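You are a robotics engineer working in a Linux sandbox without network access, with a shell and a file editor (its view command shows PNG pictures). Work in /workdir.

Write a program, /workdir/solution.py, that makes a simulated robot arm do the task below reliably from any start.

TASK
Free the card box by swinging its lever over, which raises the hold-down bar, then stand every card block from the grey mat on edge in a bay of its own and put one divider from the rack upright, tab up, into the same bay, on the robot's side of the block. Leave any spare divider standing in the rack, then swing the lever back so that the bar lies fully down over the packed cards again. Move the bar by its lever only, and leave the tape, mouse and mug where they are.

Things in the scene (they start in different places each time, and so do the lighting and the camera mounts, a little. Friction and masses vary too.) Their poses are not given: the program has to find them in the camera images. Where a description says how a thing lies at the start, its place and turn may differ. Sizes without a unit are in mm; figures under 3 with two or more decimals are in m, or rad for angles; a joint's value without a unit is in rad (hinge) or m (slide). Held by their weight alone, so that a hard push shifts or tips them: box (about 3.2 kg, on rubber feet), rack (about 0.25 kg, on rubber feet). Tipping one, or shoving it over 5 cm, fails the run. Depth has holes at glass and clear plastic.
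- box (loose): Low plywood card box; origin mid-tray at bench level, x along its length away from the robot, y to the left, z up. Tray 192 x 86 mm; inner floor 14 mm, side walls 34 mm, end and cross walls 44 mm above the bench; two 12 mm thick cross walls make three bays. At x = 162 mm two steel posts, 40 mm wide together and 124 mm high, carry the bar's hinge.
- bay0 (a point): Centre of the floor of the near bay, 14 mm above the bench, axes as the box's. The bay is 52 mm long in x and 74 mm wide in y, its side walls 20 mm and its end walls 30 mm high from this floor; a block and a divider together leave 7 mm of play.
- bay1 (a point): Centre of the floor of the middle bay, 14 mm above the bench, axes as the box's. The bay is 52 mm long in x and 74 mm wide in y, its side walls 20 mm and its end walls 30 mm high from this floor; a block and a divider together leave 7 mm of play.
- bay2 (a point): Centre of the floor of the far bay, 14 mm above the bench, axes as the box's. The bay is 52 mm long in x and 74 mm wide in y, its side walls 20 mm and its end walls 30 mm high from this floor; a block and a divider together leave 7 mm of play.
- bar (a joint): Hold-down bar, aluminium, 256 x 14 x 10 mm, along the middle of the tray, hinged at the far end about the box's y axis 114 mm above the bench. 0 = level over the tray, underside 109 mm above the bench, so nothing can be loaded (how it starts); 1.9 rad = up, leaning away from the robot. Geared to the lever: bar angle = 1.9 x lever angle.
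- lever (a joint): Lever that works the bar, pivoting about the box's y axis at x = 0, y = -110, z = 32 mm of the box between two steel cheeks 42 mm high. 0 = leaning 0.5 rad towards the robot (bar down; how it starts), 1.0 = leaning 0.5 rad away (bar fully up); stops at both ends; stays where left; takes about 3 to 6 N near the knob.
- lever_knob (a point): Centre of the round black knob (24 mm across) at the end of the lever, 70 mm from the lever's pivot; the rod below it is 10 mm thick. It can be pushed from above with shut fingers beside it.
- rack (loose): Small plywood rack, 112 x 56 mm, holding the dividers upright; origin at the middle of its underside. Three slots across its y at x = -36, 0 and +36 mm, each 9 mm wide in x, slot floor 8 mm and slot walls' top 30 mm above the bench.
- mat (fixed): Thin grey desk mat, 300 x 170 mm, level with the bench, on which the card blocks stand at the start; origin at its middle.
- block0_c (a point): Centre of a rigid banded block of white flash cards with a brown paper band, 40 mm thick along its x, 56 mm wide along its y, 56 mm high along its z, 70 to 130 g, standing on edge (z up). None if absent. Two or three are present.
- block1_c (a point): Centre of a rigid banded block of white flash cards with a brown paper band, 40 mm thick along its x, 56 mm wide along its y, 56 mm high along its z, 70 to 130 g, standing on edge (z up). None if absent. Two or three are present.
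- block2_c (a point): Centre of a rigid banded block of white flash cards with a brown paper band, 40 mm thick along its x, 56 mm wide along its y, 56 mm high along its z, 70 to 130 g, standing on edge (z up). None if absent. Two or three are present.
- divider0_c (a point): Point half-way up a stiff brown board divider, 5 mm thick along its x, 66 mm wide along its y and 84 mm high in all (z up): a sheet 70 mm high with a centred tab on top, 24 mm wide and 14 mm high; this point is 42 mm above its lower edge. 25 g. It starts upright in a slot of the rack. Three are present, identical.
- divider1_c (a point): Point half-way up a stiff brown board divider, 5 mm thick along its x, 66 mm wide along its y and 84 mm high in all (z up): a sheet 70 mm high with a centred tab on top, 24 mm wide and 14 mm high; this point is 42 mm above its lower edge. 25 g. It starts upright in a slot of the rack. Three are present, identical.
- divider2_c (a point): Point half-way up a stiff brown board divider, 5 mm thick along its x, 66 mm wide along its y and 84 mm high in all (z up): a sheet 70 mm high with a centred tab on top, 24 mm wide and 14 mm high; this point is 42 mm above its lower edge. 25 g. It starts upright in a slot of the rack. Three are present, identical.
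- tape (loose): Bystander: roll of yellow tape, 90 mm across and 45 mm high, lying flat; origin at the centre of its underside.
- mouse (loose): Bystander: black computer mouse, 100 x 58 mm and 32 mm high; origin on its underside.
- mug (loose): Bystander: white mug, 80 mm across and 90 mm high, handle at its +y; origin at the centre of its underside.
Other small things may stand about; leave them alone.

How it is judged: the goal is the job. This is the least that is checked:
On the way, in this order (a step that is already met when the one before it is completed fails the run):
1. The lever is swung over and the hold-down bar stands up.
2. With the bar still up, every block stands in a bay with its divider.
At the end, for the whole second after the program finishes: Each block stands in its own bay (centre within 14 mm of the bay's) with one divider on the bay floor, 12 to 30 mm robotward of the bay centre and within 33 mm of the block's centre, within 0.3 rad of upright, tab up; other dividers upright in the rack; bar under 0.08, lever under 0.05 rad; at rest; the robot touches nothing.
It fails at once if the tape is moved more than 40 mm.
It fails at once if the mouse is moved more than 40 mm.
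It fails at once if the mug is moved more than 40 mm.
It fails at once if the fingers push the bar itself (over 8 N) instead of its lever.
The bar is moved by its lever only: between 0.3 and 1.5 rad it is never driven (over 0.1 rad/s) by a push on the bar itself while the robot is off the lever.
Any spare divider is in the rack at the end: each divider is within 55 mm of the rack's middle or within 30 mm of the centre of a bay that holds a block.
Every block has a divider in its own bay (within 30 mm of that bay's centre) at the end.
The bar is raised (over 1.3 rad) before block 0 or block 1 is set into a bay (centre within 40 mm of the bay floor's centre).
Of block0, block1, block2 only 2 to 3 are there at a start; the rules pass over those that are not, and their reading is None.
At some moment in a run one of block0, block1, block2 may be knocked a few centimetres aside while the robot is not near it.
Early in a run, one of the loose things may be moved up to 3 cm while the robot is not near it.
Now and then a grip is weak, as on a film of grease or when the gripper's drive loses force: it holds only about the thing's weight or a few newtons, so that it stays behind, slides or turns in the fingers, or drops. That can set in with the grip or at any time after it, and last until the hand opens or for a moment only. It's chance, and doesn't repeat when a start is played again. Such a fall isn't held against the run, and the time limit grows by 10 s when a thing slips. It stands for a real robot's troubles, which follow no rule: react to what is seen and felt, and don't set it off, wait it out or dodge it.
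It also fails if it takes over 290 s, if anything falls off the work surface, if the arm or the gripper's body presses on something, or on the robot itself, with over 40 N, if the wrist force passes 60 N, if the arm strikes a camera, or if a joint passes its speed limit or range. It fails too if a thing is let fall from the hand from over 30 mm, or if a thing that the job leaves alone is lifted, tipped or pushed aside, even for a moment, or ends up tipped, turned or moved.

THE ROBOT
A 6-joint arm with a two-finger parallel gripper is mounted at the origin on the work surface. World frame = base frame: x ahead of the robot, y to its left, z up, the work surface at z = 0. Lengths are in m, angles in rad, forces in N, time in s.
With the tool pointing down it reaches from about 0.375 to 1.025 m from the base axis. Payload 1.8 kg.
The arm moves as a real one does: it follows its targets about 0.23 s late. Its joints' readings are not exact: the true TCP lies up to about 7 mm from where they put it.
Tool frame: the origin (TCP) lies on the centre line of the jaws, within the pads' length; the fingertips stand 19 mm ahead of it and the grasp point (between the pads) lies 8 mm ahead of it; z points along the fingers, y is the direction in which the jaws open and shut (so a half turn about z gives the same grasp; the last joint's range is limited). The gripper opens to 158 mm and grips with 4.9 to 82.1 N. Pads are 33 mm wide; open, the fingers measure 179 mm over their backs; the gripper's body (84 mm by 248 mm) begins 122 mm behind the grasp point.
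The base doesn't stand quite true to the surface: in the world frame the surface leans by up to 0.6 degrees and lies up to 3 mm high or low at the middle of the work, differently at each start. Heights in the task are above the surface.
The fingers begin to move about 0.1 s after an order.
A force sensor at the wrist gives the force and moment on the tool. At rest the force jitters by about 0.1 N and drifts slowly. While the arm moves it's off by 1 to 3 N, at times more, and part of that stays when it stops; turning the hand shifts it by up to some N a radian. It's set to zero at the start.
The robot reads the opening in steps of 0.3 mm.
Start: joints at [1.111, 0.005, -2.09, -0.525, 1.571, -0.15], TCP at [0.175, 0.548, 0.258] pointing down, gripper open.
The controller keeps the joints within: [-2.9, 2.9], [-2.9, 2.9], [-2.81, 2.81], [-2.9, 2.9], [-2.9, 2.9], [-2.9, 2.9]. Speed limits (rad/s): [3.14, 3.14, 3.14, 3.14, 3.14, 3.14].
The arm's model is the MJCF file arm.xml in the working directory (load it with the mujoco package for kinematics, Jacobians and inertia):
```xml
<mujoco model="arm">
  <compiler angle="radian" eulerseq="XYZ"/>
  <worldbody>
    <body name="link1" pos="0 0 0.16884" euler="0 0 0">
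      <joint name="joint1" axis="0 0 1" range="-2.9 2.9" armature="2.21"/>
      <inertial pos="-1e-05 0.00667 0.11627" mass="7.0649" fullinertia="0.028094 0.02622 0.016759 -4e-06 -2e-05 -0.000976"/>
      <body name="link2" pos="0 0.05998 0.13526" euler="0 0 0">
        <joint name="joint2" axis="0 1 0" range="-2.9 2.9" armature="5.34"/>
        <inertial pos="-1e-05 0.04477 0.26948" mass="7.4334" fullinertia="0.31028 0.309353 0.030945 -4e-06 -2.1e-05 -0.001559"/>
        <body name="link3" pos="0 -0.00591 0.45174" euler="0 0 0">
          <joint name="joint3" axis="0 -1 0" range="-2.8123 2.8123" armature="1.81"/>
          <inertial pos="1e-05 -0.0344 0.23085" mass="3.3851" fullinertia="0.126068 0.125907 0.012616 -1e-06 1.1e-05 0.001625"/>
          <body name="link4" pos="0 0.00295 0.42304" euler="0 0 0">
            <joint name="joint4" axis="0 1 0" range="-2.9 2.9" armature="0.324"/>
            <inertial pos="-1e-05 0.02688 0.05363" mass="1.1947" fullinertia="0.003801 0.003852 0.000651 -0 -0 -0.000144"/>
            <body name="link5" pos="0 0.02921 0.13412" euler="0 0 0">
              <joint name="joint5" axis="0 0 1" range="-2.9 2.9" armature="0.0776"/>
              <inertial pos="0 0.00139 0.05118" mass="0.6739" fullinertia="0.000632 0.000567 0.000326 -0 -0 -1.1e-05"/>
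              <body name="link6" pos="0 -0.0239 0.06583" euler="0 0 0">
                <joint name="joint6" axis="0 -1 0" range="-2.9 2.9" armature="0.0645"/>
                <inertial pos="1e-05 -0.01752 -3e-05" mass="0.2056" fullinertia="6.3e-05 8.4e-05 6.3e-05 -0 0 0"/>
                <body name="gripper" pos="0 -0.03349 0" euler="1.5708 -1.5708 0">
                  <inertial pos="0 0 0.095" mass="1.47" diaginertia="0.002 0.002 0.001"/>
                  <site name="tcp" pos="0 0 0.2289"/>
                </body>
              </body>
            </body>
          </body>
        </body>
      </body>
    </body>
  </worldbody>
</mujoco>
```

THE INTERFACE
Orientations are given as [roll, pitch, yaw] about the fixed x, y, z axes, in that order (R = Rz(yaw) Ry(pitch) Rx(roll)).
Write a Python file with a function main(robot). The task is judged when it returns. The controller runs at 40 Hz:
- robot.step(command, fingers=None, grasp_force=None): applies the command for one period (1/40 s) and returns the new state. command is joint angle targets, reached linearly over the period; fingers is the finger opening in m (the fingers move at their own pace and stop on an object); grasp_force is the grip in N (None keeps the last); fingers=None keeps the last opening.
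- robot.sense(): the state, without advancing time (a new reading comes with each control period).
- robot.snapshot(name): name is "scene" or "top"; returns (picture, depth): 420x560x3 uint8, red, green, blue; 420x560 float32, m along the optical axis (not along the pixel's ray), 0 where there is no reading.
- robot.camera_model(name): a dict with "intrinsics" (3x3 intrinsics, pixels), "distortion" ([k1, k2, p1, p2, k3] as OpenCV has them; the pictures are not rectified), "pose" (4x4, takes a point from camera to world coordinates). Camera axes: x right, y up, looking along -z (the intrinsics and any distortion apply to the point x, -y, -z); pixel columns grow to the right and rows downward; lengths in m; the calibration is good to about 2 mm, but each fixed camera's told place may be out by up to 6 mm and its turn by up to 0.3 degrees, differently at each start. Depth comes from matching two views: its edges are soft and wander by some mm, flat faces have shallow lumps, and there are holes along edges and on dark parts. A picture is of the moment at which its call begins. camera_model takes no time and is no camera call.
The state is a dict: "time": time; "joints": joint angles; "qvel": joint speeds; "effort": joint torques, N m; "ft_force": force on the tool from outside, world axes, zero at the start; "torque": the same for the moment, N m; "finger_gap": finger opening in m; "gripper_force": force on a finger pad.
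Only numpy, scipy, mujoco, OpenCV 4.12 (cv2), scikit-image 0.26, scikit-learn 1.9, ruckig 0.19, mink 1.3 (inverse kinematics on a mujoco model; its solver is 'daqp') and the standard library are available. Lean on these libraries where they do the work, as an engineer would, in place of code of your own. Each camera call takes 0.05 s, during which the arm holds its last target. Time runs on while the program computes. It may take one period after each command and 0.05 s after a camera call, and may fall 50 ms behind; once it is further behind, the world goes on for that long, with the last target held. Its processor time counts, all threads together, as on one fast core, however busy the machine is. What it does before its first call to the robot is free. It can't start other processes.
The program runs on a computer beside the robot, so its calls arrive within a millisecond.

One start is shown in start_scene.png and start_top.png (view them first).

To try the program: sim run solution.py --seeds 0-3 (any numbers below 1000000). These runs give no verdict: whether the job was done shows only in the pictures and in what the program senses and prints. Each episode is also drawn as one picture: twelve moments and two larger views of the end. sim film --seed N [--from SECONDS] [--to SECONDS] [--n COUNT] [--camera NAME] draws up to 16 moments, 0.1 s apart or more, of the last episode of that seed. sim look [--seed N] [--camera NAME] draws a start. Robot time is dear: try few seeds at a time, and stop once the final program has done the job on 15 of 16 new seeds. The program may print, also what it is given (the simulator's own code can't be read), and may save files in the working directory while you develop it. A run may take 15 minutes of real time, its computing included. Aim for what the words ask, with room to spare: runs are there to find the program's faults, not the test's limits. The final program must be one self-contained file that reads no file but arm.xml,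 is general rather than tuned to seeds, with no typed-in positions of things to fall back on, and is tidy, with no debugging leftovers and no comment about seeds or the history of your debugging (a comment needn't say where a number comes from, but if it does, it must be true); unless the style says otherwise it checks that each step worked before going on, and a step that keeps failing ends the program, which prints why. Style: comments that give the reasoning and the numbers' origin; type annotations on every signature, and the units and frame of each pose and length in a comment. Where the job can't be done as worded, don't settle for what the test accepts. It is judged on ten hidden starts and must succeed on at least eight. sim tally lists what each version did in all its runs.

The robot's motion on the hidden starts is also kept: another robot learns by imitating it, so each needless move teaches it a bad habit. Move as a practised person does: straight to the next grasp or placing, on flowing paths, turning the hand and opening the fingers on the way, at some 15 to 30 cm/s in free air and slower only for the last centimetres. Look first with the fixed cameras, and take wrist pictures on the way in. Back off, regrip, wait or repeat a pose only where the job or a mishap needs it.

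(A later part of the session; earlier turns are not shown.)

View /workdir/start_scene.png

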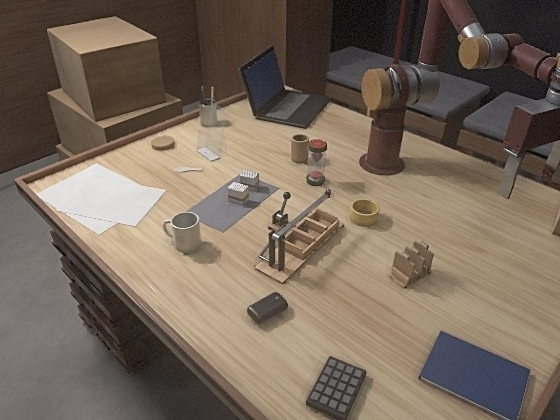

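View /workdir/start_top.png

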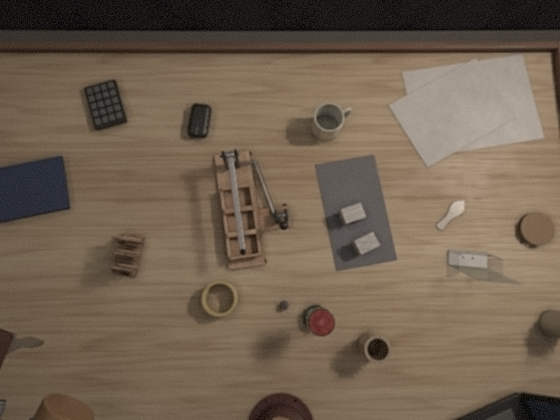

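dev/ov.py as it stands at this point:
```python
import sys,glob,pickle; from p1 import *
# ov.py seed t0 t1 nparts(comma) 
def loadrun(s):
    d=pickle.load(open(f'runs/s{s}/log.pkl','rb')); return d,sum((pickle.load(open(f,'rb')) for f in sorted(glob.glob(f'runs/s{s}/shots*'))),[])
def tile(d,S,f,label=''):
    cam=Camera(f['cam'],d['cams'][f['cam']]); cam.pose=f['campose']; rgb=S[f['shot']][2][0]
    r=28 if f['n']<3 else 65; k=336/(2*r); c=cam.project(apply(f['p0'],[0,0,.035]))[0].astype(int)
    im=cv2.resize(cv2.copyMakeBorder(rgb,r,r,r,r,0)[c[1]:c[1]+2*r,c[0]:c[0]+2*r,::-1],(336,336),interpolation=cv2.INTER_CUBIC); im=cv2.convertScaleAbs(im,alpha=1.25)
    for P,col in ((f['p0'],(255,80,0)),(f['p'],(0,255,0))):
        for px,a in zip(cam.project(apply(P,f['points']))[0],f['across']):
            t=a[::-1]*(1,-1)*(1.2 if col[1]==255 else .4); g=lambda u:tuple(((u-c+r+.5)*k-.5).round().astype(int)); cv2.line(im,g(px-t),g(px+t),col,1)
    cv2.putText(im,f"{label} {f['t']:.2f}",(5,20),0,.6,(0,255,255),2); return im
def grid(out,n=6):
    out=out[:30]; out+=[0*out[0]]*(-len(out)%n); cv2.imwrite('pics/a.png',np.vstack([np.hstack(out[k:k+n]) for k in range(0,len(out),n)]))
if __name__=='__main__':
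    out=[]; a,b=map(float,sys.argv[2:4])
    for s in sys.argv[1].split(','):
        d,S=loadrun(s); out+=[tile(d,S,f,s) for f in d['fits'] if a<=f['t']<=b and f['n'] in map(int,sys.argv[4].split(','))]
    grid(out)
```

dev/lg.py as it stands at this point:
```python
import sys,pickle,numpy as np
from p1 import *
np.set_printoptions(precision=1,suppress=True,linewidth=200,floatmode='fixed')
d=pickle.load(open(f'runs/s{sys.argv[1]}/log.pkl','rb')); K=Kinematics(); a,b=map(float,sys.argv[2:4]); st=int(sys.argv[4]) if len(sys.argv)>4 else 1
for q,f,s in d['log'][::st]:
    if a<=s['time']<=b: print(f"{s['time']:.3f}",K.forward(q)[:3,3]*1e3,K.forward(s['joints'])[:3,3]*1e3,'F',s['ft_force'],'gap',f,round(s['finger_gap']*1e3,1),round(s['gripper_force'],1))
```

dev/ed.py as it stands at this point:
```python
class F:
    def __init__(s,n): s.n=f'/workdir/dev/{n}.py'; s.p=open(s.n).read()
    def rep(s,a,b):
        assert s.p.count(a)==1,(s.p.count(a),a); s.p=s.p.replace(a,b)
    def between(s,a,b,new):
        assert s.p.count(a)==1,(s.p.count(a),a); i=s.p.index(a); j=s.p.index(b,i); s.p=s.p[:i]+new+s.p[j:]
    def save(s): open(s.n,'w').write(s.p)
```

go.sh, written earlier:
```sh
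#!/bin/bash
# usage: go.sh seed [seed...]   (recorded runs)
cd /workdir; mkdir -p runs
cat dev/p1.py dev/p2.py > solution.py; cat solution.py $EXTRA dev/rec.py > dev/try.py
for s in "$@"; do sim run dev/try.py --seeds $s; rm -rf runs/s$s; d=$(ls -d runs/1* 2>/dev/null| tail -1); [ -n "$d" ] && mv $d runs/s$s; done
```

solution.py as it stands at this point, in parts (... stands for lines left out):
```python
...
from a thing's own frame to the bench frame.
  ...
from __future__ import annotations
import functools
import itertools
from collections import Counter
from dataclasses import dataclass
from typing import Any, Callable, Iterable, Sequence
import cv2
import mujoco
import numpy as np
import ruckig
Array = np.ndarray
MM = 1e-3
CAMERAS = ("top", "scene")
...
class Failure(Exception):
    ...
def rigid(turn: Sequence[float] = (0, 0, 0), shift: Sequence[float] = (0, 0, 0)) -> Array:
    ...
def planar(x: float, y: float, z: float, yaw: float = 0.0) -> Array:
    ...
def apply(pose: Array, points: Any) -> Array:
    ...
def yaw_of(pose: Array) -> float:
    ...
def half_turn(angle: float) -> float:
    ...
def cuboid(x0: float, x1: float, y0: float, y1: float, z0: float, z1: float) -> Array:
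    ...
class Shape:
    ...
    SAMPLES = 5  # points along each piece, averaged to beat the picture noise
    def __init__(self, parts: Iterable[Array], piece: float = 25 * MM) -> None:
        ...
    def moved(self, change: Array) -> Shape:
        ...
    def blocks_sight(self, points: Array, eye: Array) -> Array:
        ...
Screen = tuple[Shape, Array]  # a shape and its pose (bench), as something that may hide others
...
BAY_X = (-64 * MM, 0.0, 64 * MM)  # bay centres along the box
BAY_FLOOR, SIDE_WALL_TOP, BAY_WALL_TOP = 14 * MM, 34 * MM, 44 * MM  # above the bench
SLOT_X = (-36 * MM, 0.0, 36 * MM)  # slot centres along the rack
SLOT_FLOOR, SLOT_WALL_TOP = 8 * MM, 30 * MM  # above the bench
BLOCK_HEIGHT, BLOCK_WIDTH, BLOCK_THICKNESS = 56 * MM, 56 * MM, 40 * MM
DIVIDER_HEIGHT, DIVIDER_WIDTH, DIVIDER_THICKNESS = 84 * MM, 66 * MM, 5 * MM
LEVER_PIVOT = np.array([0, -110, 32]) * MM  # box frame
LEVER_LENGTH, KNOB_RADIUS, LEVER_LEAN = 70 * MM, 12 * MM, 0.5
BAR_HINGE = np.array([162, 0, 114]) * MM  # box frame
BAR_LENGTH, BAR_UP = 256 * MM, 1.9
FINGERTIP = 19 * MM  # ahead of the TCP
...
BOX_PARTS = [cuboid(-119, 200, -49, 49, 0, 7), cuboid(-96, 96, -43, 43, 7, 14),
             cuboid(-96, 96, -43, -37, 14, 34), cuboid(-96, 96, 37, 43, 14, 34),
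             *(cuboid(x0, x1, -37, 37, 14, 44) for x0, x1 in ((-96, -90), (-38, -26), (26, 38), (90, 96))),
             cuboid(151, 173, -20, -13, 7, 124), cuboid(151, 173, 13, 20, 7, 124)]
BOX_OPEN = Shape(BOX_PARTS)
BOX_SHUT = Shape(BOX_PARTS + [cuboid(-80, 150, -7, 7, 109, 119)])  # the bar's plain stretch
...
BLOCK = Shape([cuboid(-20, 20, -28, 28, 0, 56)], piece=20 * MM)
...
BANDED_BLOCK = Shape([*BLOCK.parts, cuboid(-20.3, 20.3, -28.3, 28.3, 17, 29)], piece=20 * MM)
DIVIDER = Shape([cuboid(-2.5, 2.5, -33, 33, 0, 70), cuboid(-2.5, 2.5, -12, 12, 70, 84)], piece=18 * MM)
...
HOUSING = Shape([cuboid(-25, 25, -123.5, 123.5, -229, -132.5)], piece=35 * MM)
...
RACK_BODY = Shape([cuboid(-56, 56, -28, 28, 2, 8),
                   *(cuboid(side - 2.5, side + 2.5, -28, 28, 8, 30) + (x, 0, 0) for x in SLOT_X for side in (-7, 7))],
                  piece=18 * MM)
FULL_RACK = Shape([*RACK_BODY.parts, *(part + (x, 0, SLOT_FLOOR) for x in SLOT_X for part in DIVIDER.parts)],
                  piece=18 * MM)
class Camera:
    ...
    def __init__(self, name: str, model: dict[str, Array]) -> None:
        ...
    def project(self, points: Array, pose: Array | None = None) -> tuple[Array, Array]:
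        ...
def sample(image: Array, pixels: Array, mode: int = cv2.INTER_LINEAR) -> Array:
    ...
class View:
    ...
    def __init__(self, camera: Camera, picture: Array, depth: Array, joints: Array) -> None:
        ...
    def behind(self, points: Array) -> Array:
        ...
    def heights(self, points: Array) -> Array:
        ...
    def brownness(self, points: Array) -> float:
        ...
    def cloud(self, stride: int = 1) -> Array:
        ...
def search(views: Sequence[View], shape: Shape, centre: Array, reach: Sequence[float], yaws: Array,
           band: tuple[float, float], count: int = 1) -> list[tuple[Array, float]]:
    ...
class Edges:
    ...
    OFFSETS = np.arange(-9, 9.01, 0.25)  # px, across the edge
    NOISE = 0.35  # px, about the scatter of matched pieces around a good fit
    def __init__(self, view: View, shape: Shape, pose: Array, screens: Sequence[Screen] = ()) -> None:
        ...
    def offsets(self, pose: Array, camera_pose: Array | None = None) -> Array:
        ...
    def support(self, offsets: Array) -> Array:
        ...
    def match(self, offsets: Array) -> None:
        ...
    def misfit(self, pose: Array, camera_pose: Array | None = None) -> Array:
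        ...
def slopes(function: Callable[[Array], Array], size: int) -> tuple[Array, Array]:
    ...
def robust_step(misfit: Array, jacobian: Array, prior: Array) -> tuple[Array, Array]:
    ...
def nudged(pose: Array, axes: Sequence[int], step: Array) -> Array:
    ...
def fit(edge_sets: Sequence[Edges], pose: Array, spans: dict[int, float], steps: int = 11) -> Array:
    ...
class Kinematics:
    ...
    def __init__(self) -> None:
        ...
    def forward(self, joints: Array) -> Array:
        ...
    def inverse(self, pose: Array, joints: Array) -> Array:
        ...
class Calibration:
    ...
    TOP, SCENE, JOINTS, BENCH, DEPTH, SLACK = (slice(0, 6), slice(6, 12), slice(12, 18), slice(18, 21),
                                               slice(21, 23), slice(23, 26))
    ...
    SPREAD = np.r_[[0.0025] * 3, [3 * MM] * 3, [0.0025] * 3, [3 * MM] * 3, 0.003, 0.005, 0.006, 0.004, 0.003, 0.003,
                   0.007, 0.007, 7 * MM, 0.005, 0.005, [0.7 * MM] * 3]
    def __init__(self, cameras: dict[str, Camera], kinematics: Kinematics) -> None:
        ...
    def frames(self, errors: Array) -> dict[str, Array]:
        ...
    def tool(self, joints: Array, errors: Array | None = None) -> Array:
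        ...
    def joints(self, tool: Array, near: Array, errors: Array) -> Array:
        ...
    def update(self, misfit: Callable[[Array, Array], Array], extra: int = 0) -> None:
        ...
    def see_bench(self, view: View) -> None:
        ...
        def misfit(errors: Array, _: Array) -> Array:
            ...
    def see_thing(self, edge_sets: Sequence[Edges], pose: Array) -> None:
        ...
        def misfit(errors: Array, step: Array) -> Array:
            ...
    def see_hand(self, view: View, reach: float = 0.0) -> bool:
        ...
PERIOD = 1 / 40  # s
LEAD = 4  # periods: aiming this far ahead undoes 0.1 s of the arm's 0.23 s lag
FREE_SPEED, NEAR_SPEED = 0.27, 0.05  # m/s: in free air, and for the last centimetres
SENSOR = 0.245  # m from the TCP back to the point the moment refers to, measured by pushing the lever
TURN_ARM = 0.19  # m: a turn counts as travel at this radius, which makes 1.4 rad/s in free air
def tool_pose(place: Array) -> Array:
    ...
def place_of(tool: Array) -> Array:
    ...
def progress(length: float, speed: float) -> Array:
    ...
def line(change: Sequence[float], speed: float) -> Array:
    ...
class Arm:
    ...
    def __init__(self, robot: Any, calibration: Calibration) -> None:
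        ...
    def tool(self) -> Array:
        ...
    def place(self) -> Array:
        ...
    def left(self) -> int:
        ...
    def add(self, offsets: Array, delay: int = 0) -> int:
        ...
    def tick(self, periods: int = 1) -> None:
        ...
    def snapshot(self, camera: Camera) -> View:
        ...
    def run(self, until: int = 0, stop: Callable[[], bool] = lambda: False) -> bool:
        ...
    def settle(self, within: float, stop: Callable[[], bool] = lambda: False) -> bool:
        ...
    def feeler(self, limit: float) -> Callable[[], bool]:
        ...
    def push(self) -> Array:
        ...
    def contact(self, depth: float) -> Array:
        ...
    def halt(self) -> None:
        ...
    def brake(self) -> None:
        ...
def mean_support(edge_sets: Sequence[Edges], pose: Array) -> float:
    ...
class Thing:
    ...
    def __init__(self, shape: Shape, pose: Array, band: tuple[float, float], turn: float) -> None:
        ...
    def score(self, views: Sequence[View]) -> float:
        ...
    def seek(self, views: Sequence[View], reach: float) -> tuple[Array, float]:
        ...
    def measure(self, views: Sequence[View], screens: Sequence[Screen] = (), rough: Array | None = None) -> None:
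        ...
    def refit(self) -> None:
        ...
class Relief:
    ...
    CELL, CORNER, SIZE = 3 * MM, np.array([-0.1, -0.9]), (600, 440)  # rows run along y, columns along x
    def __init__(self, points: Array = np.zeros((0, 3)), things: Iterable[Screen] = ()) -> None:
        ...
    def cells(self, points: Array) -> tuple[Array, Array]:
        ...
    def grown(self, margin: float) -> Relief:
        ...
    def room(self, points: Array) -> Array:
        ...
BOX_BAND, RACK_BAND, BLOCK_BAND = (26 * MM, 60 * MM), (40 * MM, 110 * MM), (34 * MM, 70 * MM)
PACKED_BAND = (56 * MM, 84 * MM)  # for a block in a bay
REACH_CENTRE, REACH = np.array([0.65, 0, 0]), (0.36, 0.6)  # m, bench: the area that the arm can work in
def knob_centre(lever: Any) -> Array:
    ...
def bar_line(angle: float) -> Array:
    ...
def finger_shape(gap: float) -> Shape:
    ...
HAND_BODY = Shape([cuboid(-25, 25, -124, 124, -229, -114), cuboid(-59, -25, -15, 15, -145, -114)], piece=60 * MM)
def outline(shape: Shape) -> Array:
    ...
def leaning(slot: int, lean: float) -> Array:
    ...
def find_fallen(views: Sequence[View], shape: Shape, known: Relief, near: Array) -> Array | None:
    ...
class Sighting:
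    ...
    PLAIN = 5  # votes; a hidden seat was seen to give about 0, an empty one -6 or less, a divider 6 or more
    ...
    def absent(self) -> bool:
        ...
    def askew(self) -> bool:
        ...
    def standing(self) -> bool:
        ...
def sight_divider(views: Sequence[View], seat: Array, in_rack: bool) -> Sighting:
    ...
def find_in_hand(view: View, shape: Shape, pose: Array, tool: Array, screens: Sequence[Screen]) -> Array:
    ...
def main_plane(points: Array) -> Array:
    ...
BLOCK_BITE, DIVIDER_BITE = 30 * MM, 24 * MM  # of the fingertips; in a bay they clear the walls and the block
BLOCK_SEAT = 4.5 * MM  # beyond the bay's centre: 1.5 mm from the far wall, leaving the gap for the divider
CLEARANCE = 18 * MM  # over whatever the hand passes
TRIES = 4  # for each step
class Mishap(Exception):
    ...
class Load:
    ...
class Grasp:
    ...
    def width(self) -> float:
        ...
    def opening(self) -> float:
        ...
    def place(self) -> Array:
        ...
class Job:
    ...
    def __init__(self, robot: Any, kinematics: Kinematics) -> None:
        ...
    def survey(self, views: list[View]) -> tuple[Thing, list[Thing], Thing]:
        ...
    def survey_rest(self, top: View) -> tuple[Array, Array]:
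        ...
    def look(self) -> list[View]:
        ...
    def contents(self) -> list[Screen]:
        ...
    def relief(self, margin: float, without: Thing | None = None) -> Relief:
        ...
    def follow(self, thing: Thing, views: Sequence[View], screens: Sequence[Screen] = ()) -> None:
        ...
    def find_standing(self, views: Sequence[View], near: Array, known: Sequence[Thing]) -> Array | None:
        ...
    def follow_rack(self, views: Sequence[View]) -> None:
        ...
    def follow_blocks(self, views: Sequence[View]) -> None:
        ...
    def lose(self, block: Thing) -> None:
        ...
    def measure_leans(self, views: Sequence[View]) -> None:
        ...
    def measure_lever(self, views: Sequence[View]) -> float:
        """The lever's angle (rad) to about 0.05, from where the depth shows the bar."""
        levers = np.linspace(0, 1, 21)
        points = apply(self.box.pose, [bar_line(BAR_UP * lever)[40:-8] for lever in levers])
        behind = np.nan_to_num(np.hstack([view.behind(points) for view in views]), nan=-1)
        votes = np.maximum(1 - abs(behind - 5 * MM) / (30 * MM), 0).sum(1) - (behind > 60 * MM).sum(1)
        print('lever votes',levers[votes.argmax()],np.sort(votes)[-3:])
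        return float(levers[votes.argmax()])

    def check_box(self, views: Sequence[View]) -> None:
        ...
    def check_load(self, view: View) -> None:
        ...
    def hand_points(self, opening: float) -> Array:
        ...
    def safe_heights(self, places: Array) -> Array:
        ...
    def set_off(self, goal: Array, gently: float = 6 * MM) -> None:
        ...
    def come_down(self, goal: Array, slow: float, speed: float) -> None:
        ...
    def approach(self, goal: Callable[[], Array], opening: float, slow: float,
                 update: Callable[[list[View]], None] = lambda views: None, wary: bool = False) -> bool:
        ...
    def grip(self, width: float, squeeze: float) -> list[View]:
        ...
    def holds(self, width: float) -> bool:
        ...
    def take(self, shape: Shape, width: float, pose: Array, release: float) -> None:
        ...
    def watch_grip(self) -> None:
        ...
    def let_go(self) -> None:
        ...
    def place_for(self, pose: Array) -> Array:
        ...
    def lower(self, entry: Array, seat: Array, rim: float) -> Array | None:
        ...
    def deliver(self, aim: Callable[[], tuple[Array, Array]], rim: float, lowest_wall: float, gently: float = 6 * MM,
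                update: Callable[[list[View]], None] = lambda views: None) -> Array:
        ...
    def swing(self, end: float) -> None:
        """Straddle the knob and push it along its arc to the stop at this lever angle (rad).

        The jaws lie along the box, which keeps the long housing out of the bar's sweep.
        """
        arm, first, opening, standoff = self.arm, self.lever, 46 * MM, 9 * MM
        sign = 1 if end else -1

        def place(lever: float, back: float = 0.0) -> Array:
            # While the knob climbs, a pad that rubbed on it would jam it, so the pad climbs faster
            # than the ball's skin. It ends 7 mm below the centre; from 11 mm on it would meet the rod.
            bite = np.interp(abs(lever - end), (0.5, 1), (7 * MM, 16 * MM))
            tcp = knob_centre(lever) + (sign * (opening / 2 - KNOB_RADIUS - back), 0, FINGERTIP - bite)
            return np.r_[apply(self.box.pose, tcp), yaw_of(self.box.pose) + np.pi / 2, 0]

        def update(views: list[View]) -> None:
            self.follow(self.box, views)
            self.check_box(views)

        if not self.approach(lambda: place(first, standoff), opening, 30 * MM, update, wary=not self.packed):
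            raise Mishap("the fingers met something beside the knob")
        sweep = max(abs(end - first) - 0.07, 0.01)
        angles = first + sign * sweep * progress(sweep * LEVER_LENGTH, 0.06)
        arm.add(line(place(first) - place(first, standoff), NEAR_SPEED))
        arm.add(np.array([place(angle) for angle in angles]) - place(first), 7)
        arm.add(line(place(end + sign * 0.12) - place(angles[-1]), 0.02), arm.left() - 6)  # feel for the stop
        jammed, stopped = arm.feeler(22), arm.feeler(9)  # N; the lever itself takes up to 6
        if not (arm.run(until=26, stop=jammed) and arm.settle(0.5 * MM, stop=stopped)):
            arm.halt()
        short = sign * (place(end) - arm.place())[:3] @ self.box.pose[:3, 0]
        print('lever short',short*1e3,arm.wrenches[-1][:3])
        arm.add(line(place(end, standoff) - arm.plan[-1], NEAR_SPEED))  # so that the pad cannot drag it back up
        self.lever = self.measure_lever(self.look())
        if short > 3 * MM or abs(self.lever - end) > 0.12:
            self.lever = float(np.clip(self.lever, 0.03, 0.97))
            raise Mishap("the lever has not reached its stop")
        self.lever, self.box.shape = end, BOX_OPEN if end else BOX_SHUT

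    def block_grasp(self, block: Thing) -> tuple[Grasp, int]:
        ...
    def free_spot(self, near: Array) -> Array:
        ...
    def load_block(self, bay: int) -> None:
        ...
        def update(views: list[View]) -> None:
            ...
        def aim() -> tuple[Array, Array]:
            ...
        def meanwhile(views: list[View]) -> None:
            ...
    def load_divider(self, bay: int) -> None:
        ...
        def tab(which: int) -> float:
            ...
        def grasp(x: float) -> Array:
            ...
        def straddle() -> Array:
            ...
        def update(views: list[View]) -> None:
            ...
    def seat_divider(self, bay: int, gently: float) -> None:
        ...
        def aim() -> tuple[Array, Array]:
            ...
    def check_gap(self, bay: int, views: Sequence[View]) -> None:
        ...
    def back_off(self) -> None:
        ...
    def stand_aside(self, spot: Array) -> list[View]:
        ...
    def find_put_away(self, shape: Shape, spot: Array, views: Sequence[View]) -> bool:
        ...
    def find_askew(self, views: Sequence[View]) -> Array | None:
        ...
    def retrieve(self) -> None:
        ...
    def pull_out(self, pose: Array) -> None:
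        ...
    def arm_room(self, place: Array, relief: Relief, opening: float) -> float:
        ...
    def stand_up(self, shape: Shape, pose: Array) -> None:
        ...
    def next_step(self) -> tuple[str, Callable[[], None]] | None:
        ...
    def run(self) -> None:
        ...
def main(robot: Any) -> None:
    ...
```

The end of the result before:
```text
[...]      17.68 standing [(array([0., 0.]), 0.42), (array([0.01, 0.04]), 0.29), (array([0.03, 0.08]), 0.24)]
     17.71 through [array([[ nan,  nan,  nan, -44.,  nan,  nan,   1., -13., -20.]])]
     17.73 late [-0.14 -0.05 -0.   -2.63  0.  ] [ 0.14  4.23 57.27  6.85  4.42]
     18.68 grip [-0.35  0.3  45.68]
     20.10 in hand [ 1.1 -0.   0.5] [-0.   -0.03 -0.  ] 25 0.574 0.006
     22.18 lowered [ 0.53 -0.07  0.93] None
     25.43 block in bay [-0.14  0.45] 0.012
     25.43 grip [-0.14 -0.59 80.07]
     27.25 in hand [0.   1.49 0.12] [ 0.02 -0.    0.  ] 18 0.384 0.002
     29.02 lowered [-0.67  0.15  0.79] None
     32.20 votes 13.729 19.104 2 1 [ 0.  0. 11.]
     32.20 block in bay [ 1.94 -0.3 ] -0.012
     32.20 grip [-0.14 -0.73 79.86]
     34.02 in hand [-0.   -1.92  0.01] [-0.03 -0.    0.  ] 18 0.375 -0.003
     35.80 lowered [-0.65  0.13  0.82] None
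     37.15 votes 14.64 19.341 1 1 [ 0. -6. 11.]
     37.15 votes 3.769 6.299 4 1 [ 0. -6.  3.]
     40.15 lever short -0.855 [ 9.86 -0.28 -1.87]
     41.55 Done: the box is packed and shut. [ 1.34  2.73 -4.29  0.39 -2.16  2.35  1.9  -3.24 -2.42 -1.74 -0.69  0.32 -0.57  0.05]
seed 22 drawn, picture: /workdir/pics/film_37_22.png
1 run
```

```bash
cd /workdir; python - <<'E'
import sys; sys.path.insert(0,'dev')
from ov import *
d,S=loadrun('22')
print([(n,round(st['time'],2)) for n,st,_ in S][:14])
for f in d['fits']:
    if f['n'] in (10,11) and f['t']<15: print(round(f['t'],2),f['cam'],f['shot'],len(f['points']),(f['p0'][:2,3]*1e3).round(1),(f['p'][:2,3]*1e3).round(1),round(yaw_of(f['p']),3))
E
python dev/lg.py 22 3.4 4.8 3; python dev/ov.py 22 3 7 11
```

View /workdir/pics/a.png

```text
[('top', 0.0), ('scene', 0.05), ('scene', 2.01), ('top', 2.11), ('scene', 3.08), ('top', 3.18), ('scene', 3.63), ('scene', 5.36), ('top', 5.46), ('scene', 5.63), ('top', 5.73), ('scene', 6.18), ('scene', 8.88), ('top', 8.98)]
0 top 0 119 [503. -18.] [502.1 -16.5] 0.058
0 scene 1 145 [503. -15.] [501.4 -15.4] 0.064
2.28 top 3 118 [502.  -16.5] [502.  -16.5] 0.058
2.28 scene 2 147 [502.  -16.5] [502.  -16.5] 0.058
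3.31 top 5 56 [501.7 -16.5] [501.4 -16.3] 0.054
3.31 scene 4 146 [501.7 -16.5] [501.4 -16.3] 0.054
3.73 scene 6 145 [501.6 -16.4] [501.7 -16.3] 0.055
5.58 top 8 106 [501.6 -16.4] [510.  -25.9] 0.041
5.58 scene 7 143 [501.6 -16.4] [510.  -25.9] 0.041
5.58 top 8 134 [516.7 -25.4] [516.1 -25.9] 0.039
5.58 scene 7 145 [516.7 -25.4] [516.1 -25.9] 0.039
5.91 top 10 136 [516.1 -25.8] [516.3 -25.9] 0.039
5.91 scene 9 145 [516.1 -25.8] [516.3 -25.9] 0.039
6.28 scene 11 146 [516.2 -25.9] [516.6 -25.8] 0.037
12.56 top 18 108 [516.5 -25.9] [516.3 -25.7] 0.039
12.56 scene 17 114 [516.5 -25.9] [516.3 -25.7] 0.039
13.93 top 20 100 [516.5 -25.9] [516.3 -25.7] 0.039
13.93 scene 19 111 [516.5 -25.9] [516.3 -25.7] 0.039
3.433 [ 483.7 -128.7  176.2] [468.3 -92.6 185.7] F [ 0.1 -3.7 -1.0] gap 0.046 46.1 0.0
3.508 [ 484.3 -129.6  164.1] [ 474.4 -106.5  183.8] F [ 0.6 -1.6 -0.6] gap 0.046 46.1 0.0
3.583 [ 483.4 -127.8  150.0] [ 478.9 -116.8  179.9] F [ 0.3 -3.1  1.9] gap 0.046 46.1 0.0
3.708 [ 483.0 -127.0  131.2] [ 484.1 -124.9  166.3] F [ 1.4 -1.4 -0.2] gap 0.046 46.1 0.0
3.783 [ 483.0 -127.0  127.5] [ 485.3 -126.8  155.7] F [ 0.7 -0.6 -0.1] gap 0.046 46.1 0.0
3.858 [ 483.0 -127.0  125.9] [ 484.3 -126.7  144.6] F [ 0.3 -0.6 -0.7] gap 0.046 46.1 0.0
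3.933 [ 482.9 -127.0  120.0] [ 483.8 -126.7  137.3] F [ 0.3 -0.0 -0.4] gap 0.046 46.1 0.0
4.008 [ 482.9 -127.0  113.9] [ 485.1 -127.3  132.9] F [ 1.0 -0.3  0.9] gap 0.046 46.1 0.0
4.083 [ 482.9 -127.0  108.2] [ 485.3 -127.5  127.3] F [ 1.2 -0.8  1.4] gap 0.046 46.1 0.0
4.158 [ 482.9 -127.1  102.6] [ 484.5 -127.2  120.6] F [-0.7 -0.3  3.5] gap 0.046 46.1 2.5
4.233 [ 482.9 -127.1   98.5] [ 486.3 -127.6  116.1] F [ 2.0 -0.5  3.4] gap 0.046 46.1 1.3
4.308 [ 482.9 -127.1   99.4] [ 486.6 -127.5  110.3] F [3.8 0.2 3.7] gap 0.046 46.1 2.0
4.383 [ 482.9 -127.1  100.4] [ 486.5 -127.2  105.9] F [5.9 0.1 4.6] gap 0.046 46.1 2.7
4.458 [ 482.9 -127.1  100.4] [ 486.5 -127.1  104.0] F [5.4 0.8 5.1] gap 0.046 46.1 2.8
4.533 [ 486.5 -127.1  104.5] [ 486.5 -127.1  103.3] F [5.6 0.9 5.5] gap 0.046 46.1 2.8
4.608 [ 486.5 -127.1  108.6] [ 486.5 -127.1  103.3] F [5.7 0.3 4.1] gap 0.046 46.1 2.9
4.683 [ 486.5 -127.1  111.5] [ 486.5 -127.1  103.3] F [6.0 0.2 5.0] gap 0.046 46.1 3.0
4.758 [ 486.5 -127.1  113.6] [ 486.1 -126.9  103.9] F [11.6 -1.8 -6.1] gap 0.046 46.1 5.4
```

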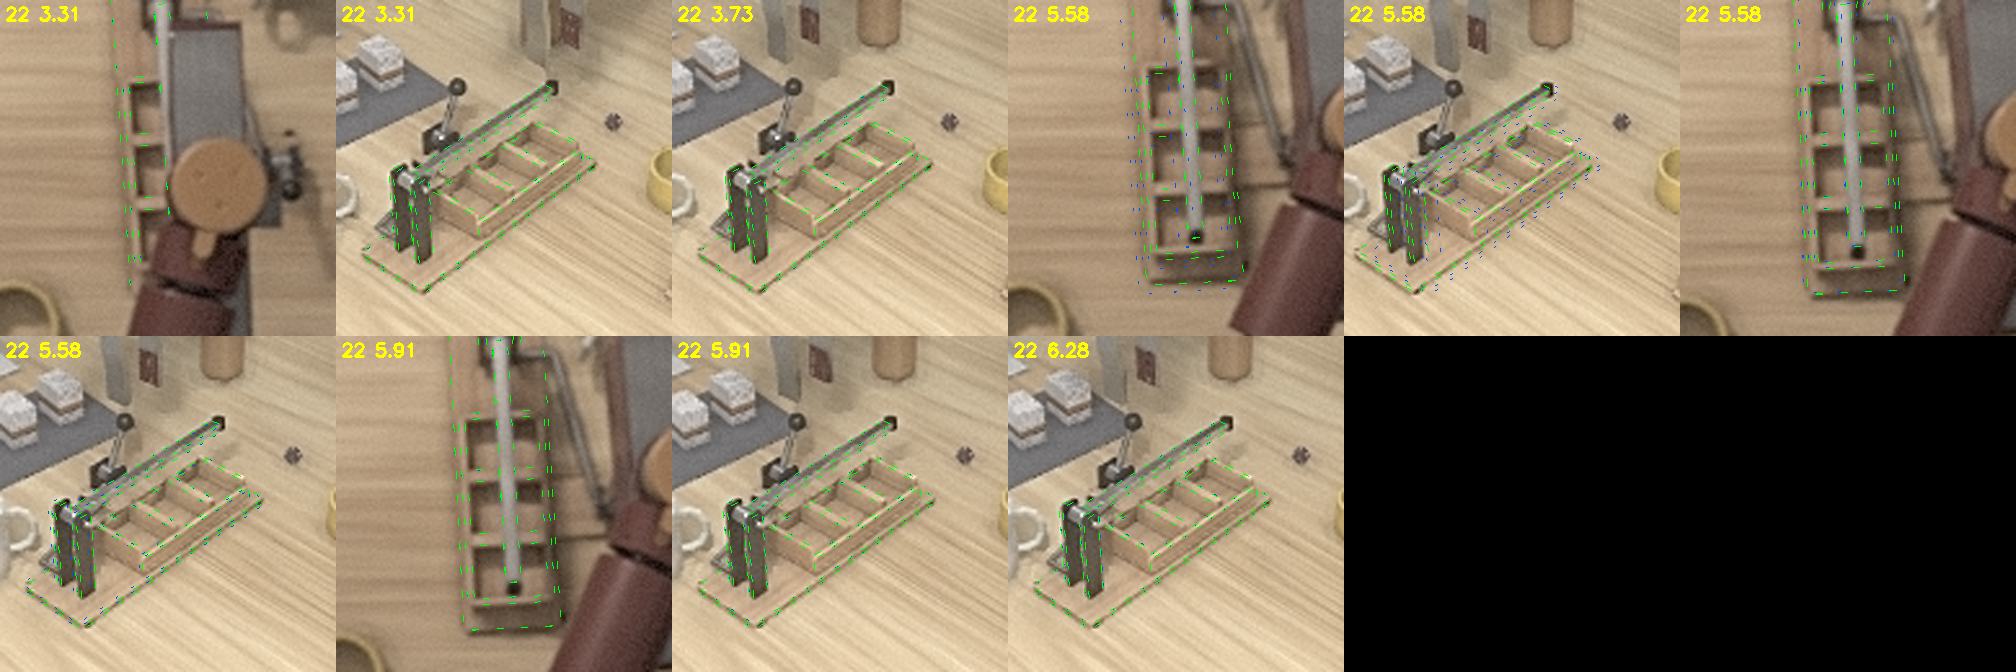

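```bash
cd /workdir/dev; python - <<'E'
from ed import F
f=F('p3')
f.rep("""        sweep = max(abs(end""","""        if not self.packed:  # the box may still be shifted with the fingers at the knob
            self.follow(self.box, [arm.snapshot(self.cameras["scene"])])
            if np.linalg.norm((place(first, standoff) - arm.plan[-1])[:3]) > 6 * MM:
                raise Mishap("the box has been moved")
        sweep = max(abs(end""")
f.save()
E
cd ..; cat > dev/q.sh <<'E'
#!/bin/bash
cd /workdir; dev/go.sh "$@" 2>&1 | tee -a runs/all.log | cut -c1-150 | grep -v -e ' lean ' -e 'lever votes' -e ' through ' -e ' standing \[' -e ' late ' -e ' hand scene' -e ' hand top' -e '1 run' -e 'printed:' -e drawn -e ' wide '
E
chmod +x dev/q.sh; dev/q.sh 23 24 25 26
```

```text
seed 23: ran (41.1 s, 0.57 s of it while the program computed)
  peaks (forces smoothed over 0.04 s; joint_speed as a share of its limit): {'wrist_N': 13.82, 'joint_speed': 0.65}
      0.00 box 0.382 blocks [0.87 0.7  0.46]
      0.00 rack [(0.68, 0.21), (0.45, 0.2), (0.4, 0.2), (0.38, 0.08)]
      5.87 lever short -1.829 [-7.7   1.02  7.73]
      9.37 grip [-0.1   0.12 45.79]
     10.19 in hand [ 1.55 -0.    0.88] [-0.   -0.04  0.  ] 23 0.59 0.008
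     11.70 lowered [-0.25 -0.25  1.  ] None
     14.60 grip [-0.07  0.38 45.37]
     15.47 in hand [0.25 0.   1.21] [-0.   -0.01  0.  ] 24 0.622 0.027
     16.93 lowered [-0.04 -0.17  1.09] None
     20.82 block in bay [ 1.09 -0.52] -0.0
     20.82 grip [ 1.97  0.53 79.08]
     23.35 in hand [0.   0.31 1.26] [0. 0. 0.] 17 0.597 0.004
     25.12 lowered [-0.75  0.05  0.8 ] None
     29.32 votes 12.427 16.117 1 1 [ 0.  0. 11.]
     29.32 block in bay [ 0.79 -0.7 ] -0.008
     29.32 grip [ 1.7  -0.13 79.19]
     31.90 in hand [0.   2.15 0.17] [ 0.03 -0.   -0.  ] 17 0.582 0.0
     33.88 lowered [0.18 0.56 0.92] None
     35.23 votes 6.61 8.995 3 1 [0. 0. 3.]
     35.23 votes 8.417 9.145 1 1 [ 0.  0. 11.]
     38.17 lever short -0.504 [ 9.32 -0.72 -3.61]
     39.62 Done: the box is packed and shut. [-0.22  2.92 -5.91 -2.1  -2.07  1.23  6.66  2.41 -1.84  0.68  1.23 -0.58 -0.36 -0.1 ]
seed 24: ran (47.2 s, 0.78 s of it while the program computed)
  peaks (forces smoothed over 0.04 s; joint_speed as a share of its limit): {'wrist_N': 14.83, 'joint_speed': 0.56}
      0.00 box 0.395 blocks [0.83 0.75 0.41]
      0.00 rack [(0.67, 0.27), (0.42, 0.27), (0.38, 0.26), (0.37, 0.04)]
      6.62 lever short -1.261 [-7.48  1.    7.14]
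     11.07 grip [ 0.79 -0.17 45.63]
     12.93 in hand [-1.7  -0.    0.48] [ 0.    0.04 -0.  ] 23 0.562 0.007
     14.83 lowered [ 0.07 -0.97  0.72] None
     18.63 grip [-0.14  0.09 45.73]
     20.53 in hand [-1.64  0.   -0.07] [-0.    0.04  0.  ] 23 0.506 0.008
     22.03 lowered [-0.42 -0.5   0.7 ] None
     25.23 block in bay [0.37 0.06] 0.004
     25.23 grip [ 0.5  -0.7  79.61]
     26.93 in hand [ 0.   -2.78  0.02] [-0.04 -0.   -0.  ] 17 0.566 0.015
     28.77 lowered [-0.69  0.19  0.76] None
     32.47 votes 13.453 15.797 1 1 [ 0. -6.  3.]
     32.47 block in bay [ 0.7  -8.59] -0.002
     32.47 grip [ 1.57 -0.12 79.17]
     33.64 While putting a divider into bay 0: the grip went weak, so the load was set back.
     34.79 votes 14.543 15.243 3 1 [0. 0. 3.]
     36.34 votes 15.182 19.591 2 1 [ 0.  0. 11.]
     36.34 block in bay [ 0.71 -8.72] -0.003
     36.34 grip [ 0.29 -0.46 79.57]
     38.09 in hand [ 0.    0.82 -0.47] [ 0.01 -0.   -0.  ] 17 0.605 -0.001
     39.87 lowered [-0.66  0.15  0.81] None
     41.22 votes 13.46 17.089 1 1 [ 0. -6. 11.]
     41.22 votes 9.35 12.289 1 1 [ 0. -6.  3.]
     44.22 lever short -0.944 [ 9.49 -1.17 -2.84]
     45.62 Done: the box is packed and shut. [  3.34   5.66  -3.96   2.58   0.72   2.3  -10.37   2.27   3.86   0.01   1.47  -0.71  -0.1    0.07]
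    weak force: 25.21:2.6 32.67:2.5 32.74:1.8 32.82:1.8
seed 25: ran (45.37 s, 0.67 s of it while the program computed)
  peaks (forces smoothed over 0.04 s; joint_speed as a share of its limit): {'wrist_N': 19.82, 'joint_speed': 0.61}
      0.00 box 0.381 blocks [0.82 0.74 0.44]
      0.00 rack [(0.55, 0.22), (0.39, 0.08), (0.37, 0.17), (0.33, 0.05)]
      4.12 shifted 11 [ 15.56 -12.27] -0.002 0.63 0.421
      7.77 lever short -1.152 [-9.36  2.16  7.93]
     12.57 grip [ 1.04 -0.19 45.59]
     14.64 in hand [-2.11 -0.    1.26] [ 0.    0.05 -0.  ] 23 0.599 0.017
     16.57 lowered [ 0.27 -0.99  0.84] None
     20.64 grip [-0.43  0.2  45.69]
     22.89 in hand [ 1.57 -0.    0.08] [-0.   -0.04 -0.  ] 23 0.621 0.012
     24.37 lowered [-0.36 -0.1   0.97] None
     27.67 block in bay [0.89 0.32] 0.007
     27.67 grip [ 0.7  -0.62 79.88]
     29.52 in hand [-0.   -0.25  1.8 ] [-0. -0. -0.] 19 0.486 0.002
     31.29 lowered [-0.66  0.36  0.75] None
     34.52 votes 9.769 13.644 1 1 [ 0.  0. 11.]
     34.52 block in bay [-1.52  1.67] 0.016
     34.52 grip [ 0.31 -0.41 79.89]
     36.37 in hand [0.   1.19 0.48] [0.02 0.   0.  ] 19 0.481 -0.02
     38.17 lowered [-0.6   0.41  0.81] None
     39.52 votes 10.578 14.326 3 1 [ 0. -6.  3.]
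     39.52 votes 6.783 9.598 1 1 [ 0. -6.  3.]
     42.52 lever short -0.977 [ 9.47 -2.16 -2.65]
     43.92 Done: the box is packed and shut. [  0.61   5.01  -5.61  -1.93   0.28   1.52   3.55 -11.31  -0.74  -0.75   0.41  -0.55  -0.77  -0.88]
seed 26: ran (44.86 s, 0.86 s of it while the program computed)
  peaks (forces smoothed over 0.04 s; joint_speed as a share of its limit): {'wrist_N': 46.39, 'joint_speed': 0.35}
      0.00 box 0.367 blocks [0.83 0.74 0.5 ]
      0.00 rack [(0.6, 0.29), (0.41, 0.05), (0.41, 0.27), (0.39, 0.26)]
      6.22 lever short -1.345 [-7.64  1.92  8.16]
     10.12 shifted 1 [-6.68  2.42] 0.039 0.467 0.362
     10.12 grip [-7.47  1.48 45.61]
     12.07 in hand [-1.24  0.   -5.6 ] [-0.    0.03  0.  ] 21 0.432 0.129
     12.07 slid
     13.12 contact [-15.27   1.29  26.67] 20.752
     13.12 lowered [-2.6  -0.57 21.25] [22.61  0.47]
     13.84 in hand [4.81 0.   7.1 ] [ 0.   -0.11 -0.  ] 23 0.528 0.237
     15.50 contact [-0.67  0.2   0.58] -0.082
     15.50 lowered [-0.41 -0.64  0.42] [ 49.94 -41.33]
     19.38 grip [-0.27 -1.65 46.06]
     21.41 in hand [ 0.97 -0.    2.05] [ 0.   -0.02 -0.  ] 26 0.555 0.05
     23.08 lowered [0.   0.04 1.16] None
     26.53 block in bay [ 0.38 -0.25] 0.003
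     26.53 grip [-1.15 -0.17 79.64]
     28.61 in hand [0.   6.17 3.23] [ 0.09 -0.   -0.  ] 18 0.586 0.152
     28.61 slid
     30.28 contact [-2.66 -0.04  8.83] 6.385
     30.28 lowered [ 1.35 -0.68  6.89] [-16.06 -22.87]
     33.68 votes 12.844 16.283 2 0 [0. 0. 3.]
     33.68 block in bay [ 1.39 -0.76] 0.015
     33.68 grip [-1.12 -0.07 79.69]
     35.83 in hand [0.   2.39 2.74] [ 0.03 -0.   -0.  ] 18 0.587 0.048
     37.61 lowered [-0.65  0.08  0.82] None
     38.96 votes 12.924 16.626 4 1 [ 0.  6. 11.]
     38.96 votes 6.022 7.641 2 1 [0. 0. 3.]
     41.91 lever short -0.089 [10.25  0.28 -3.41]
     43.31 Done: the box is packed and shut. [ 2.59 -0.92 -7.55  1.07 -1.68 -0.21  1.57 -4.43  5.13  1.32  2.77 -0.16 -2.61 -1.52]
```

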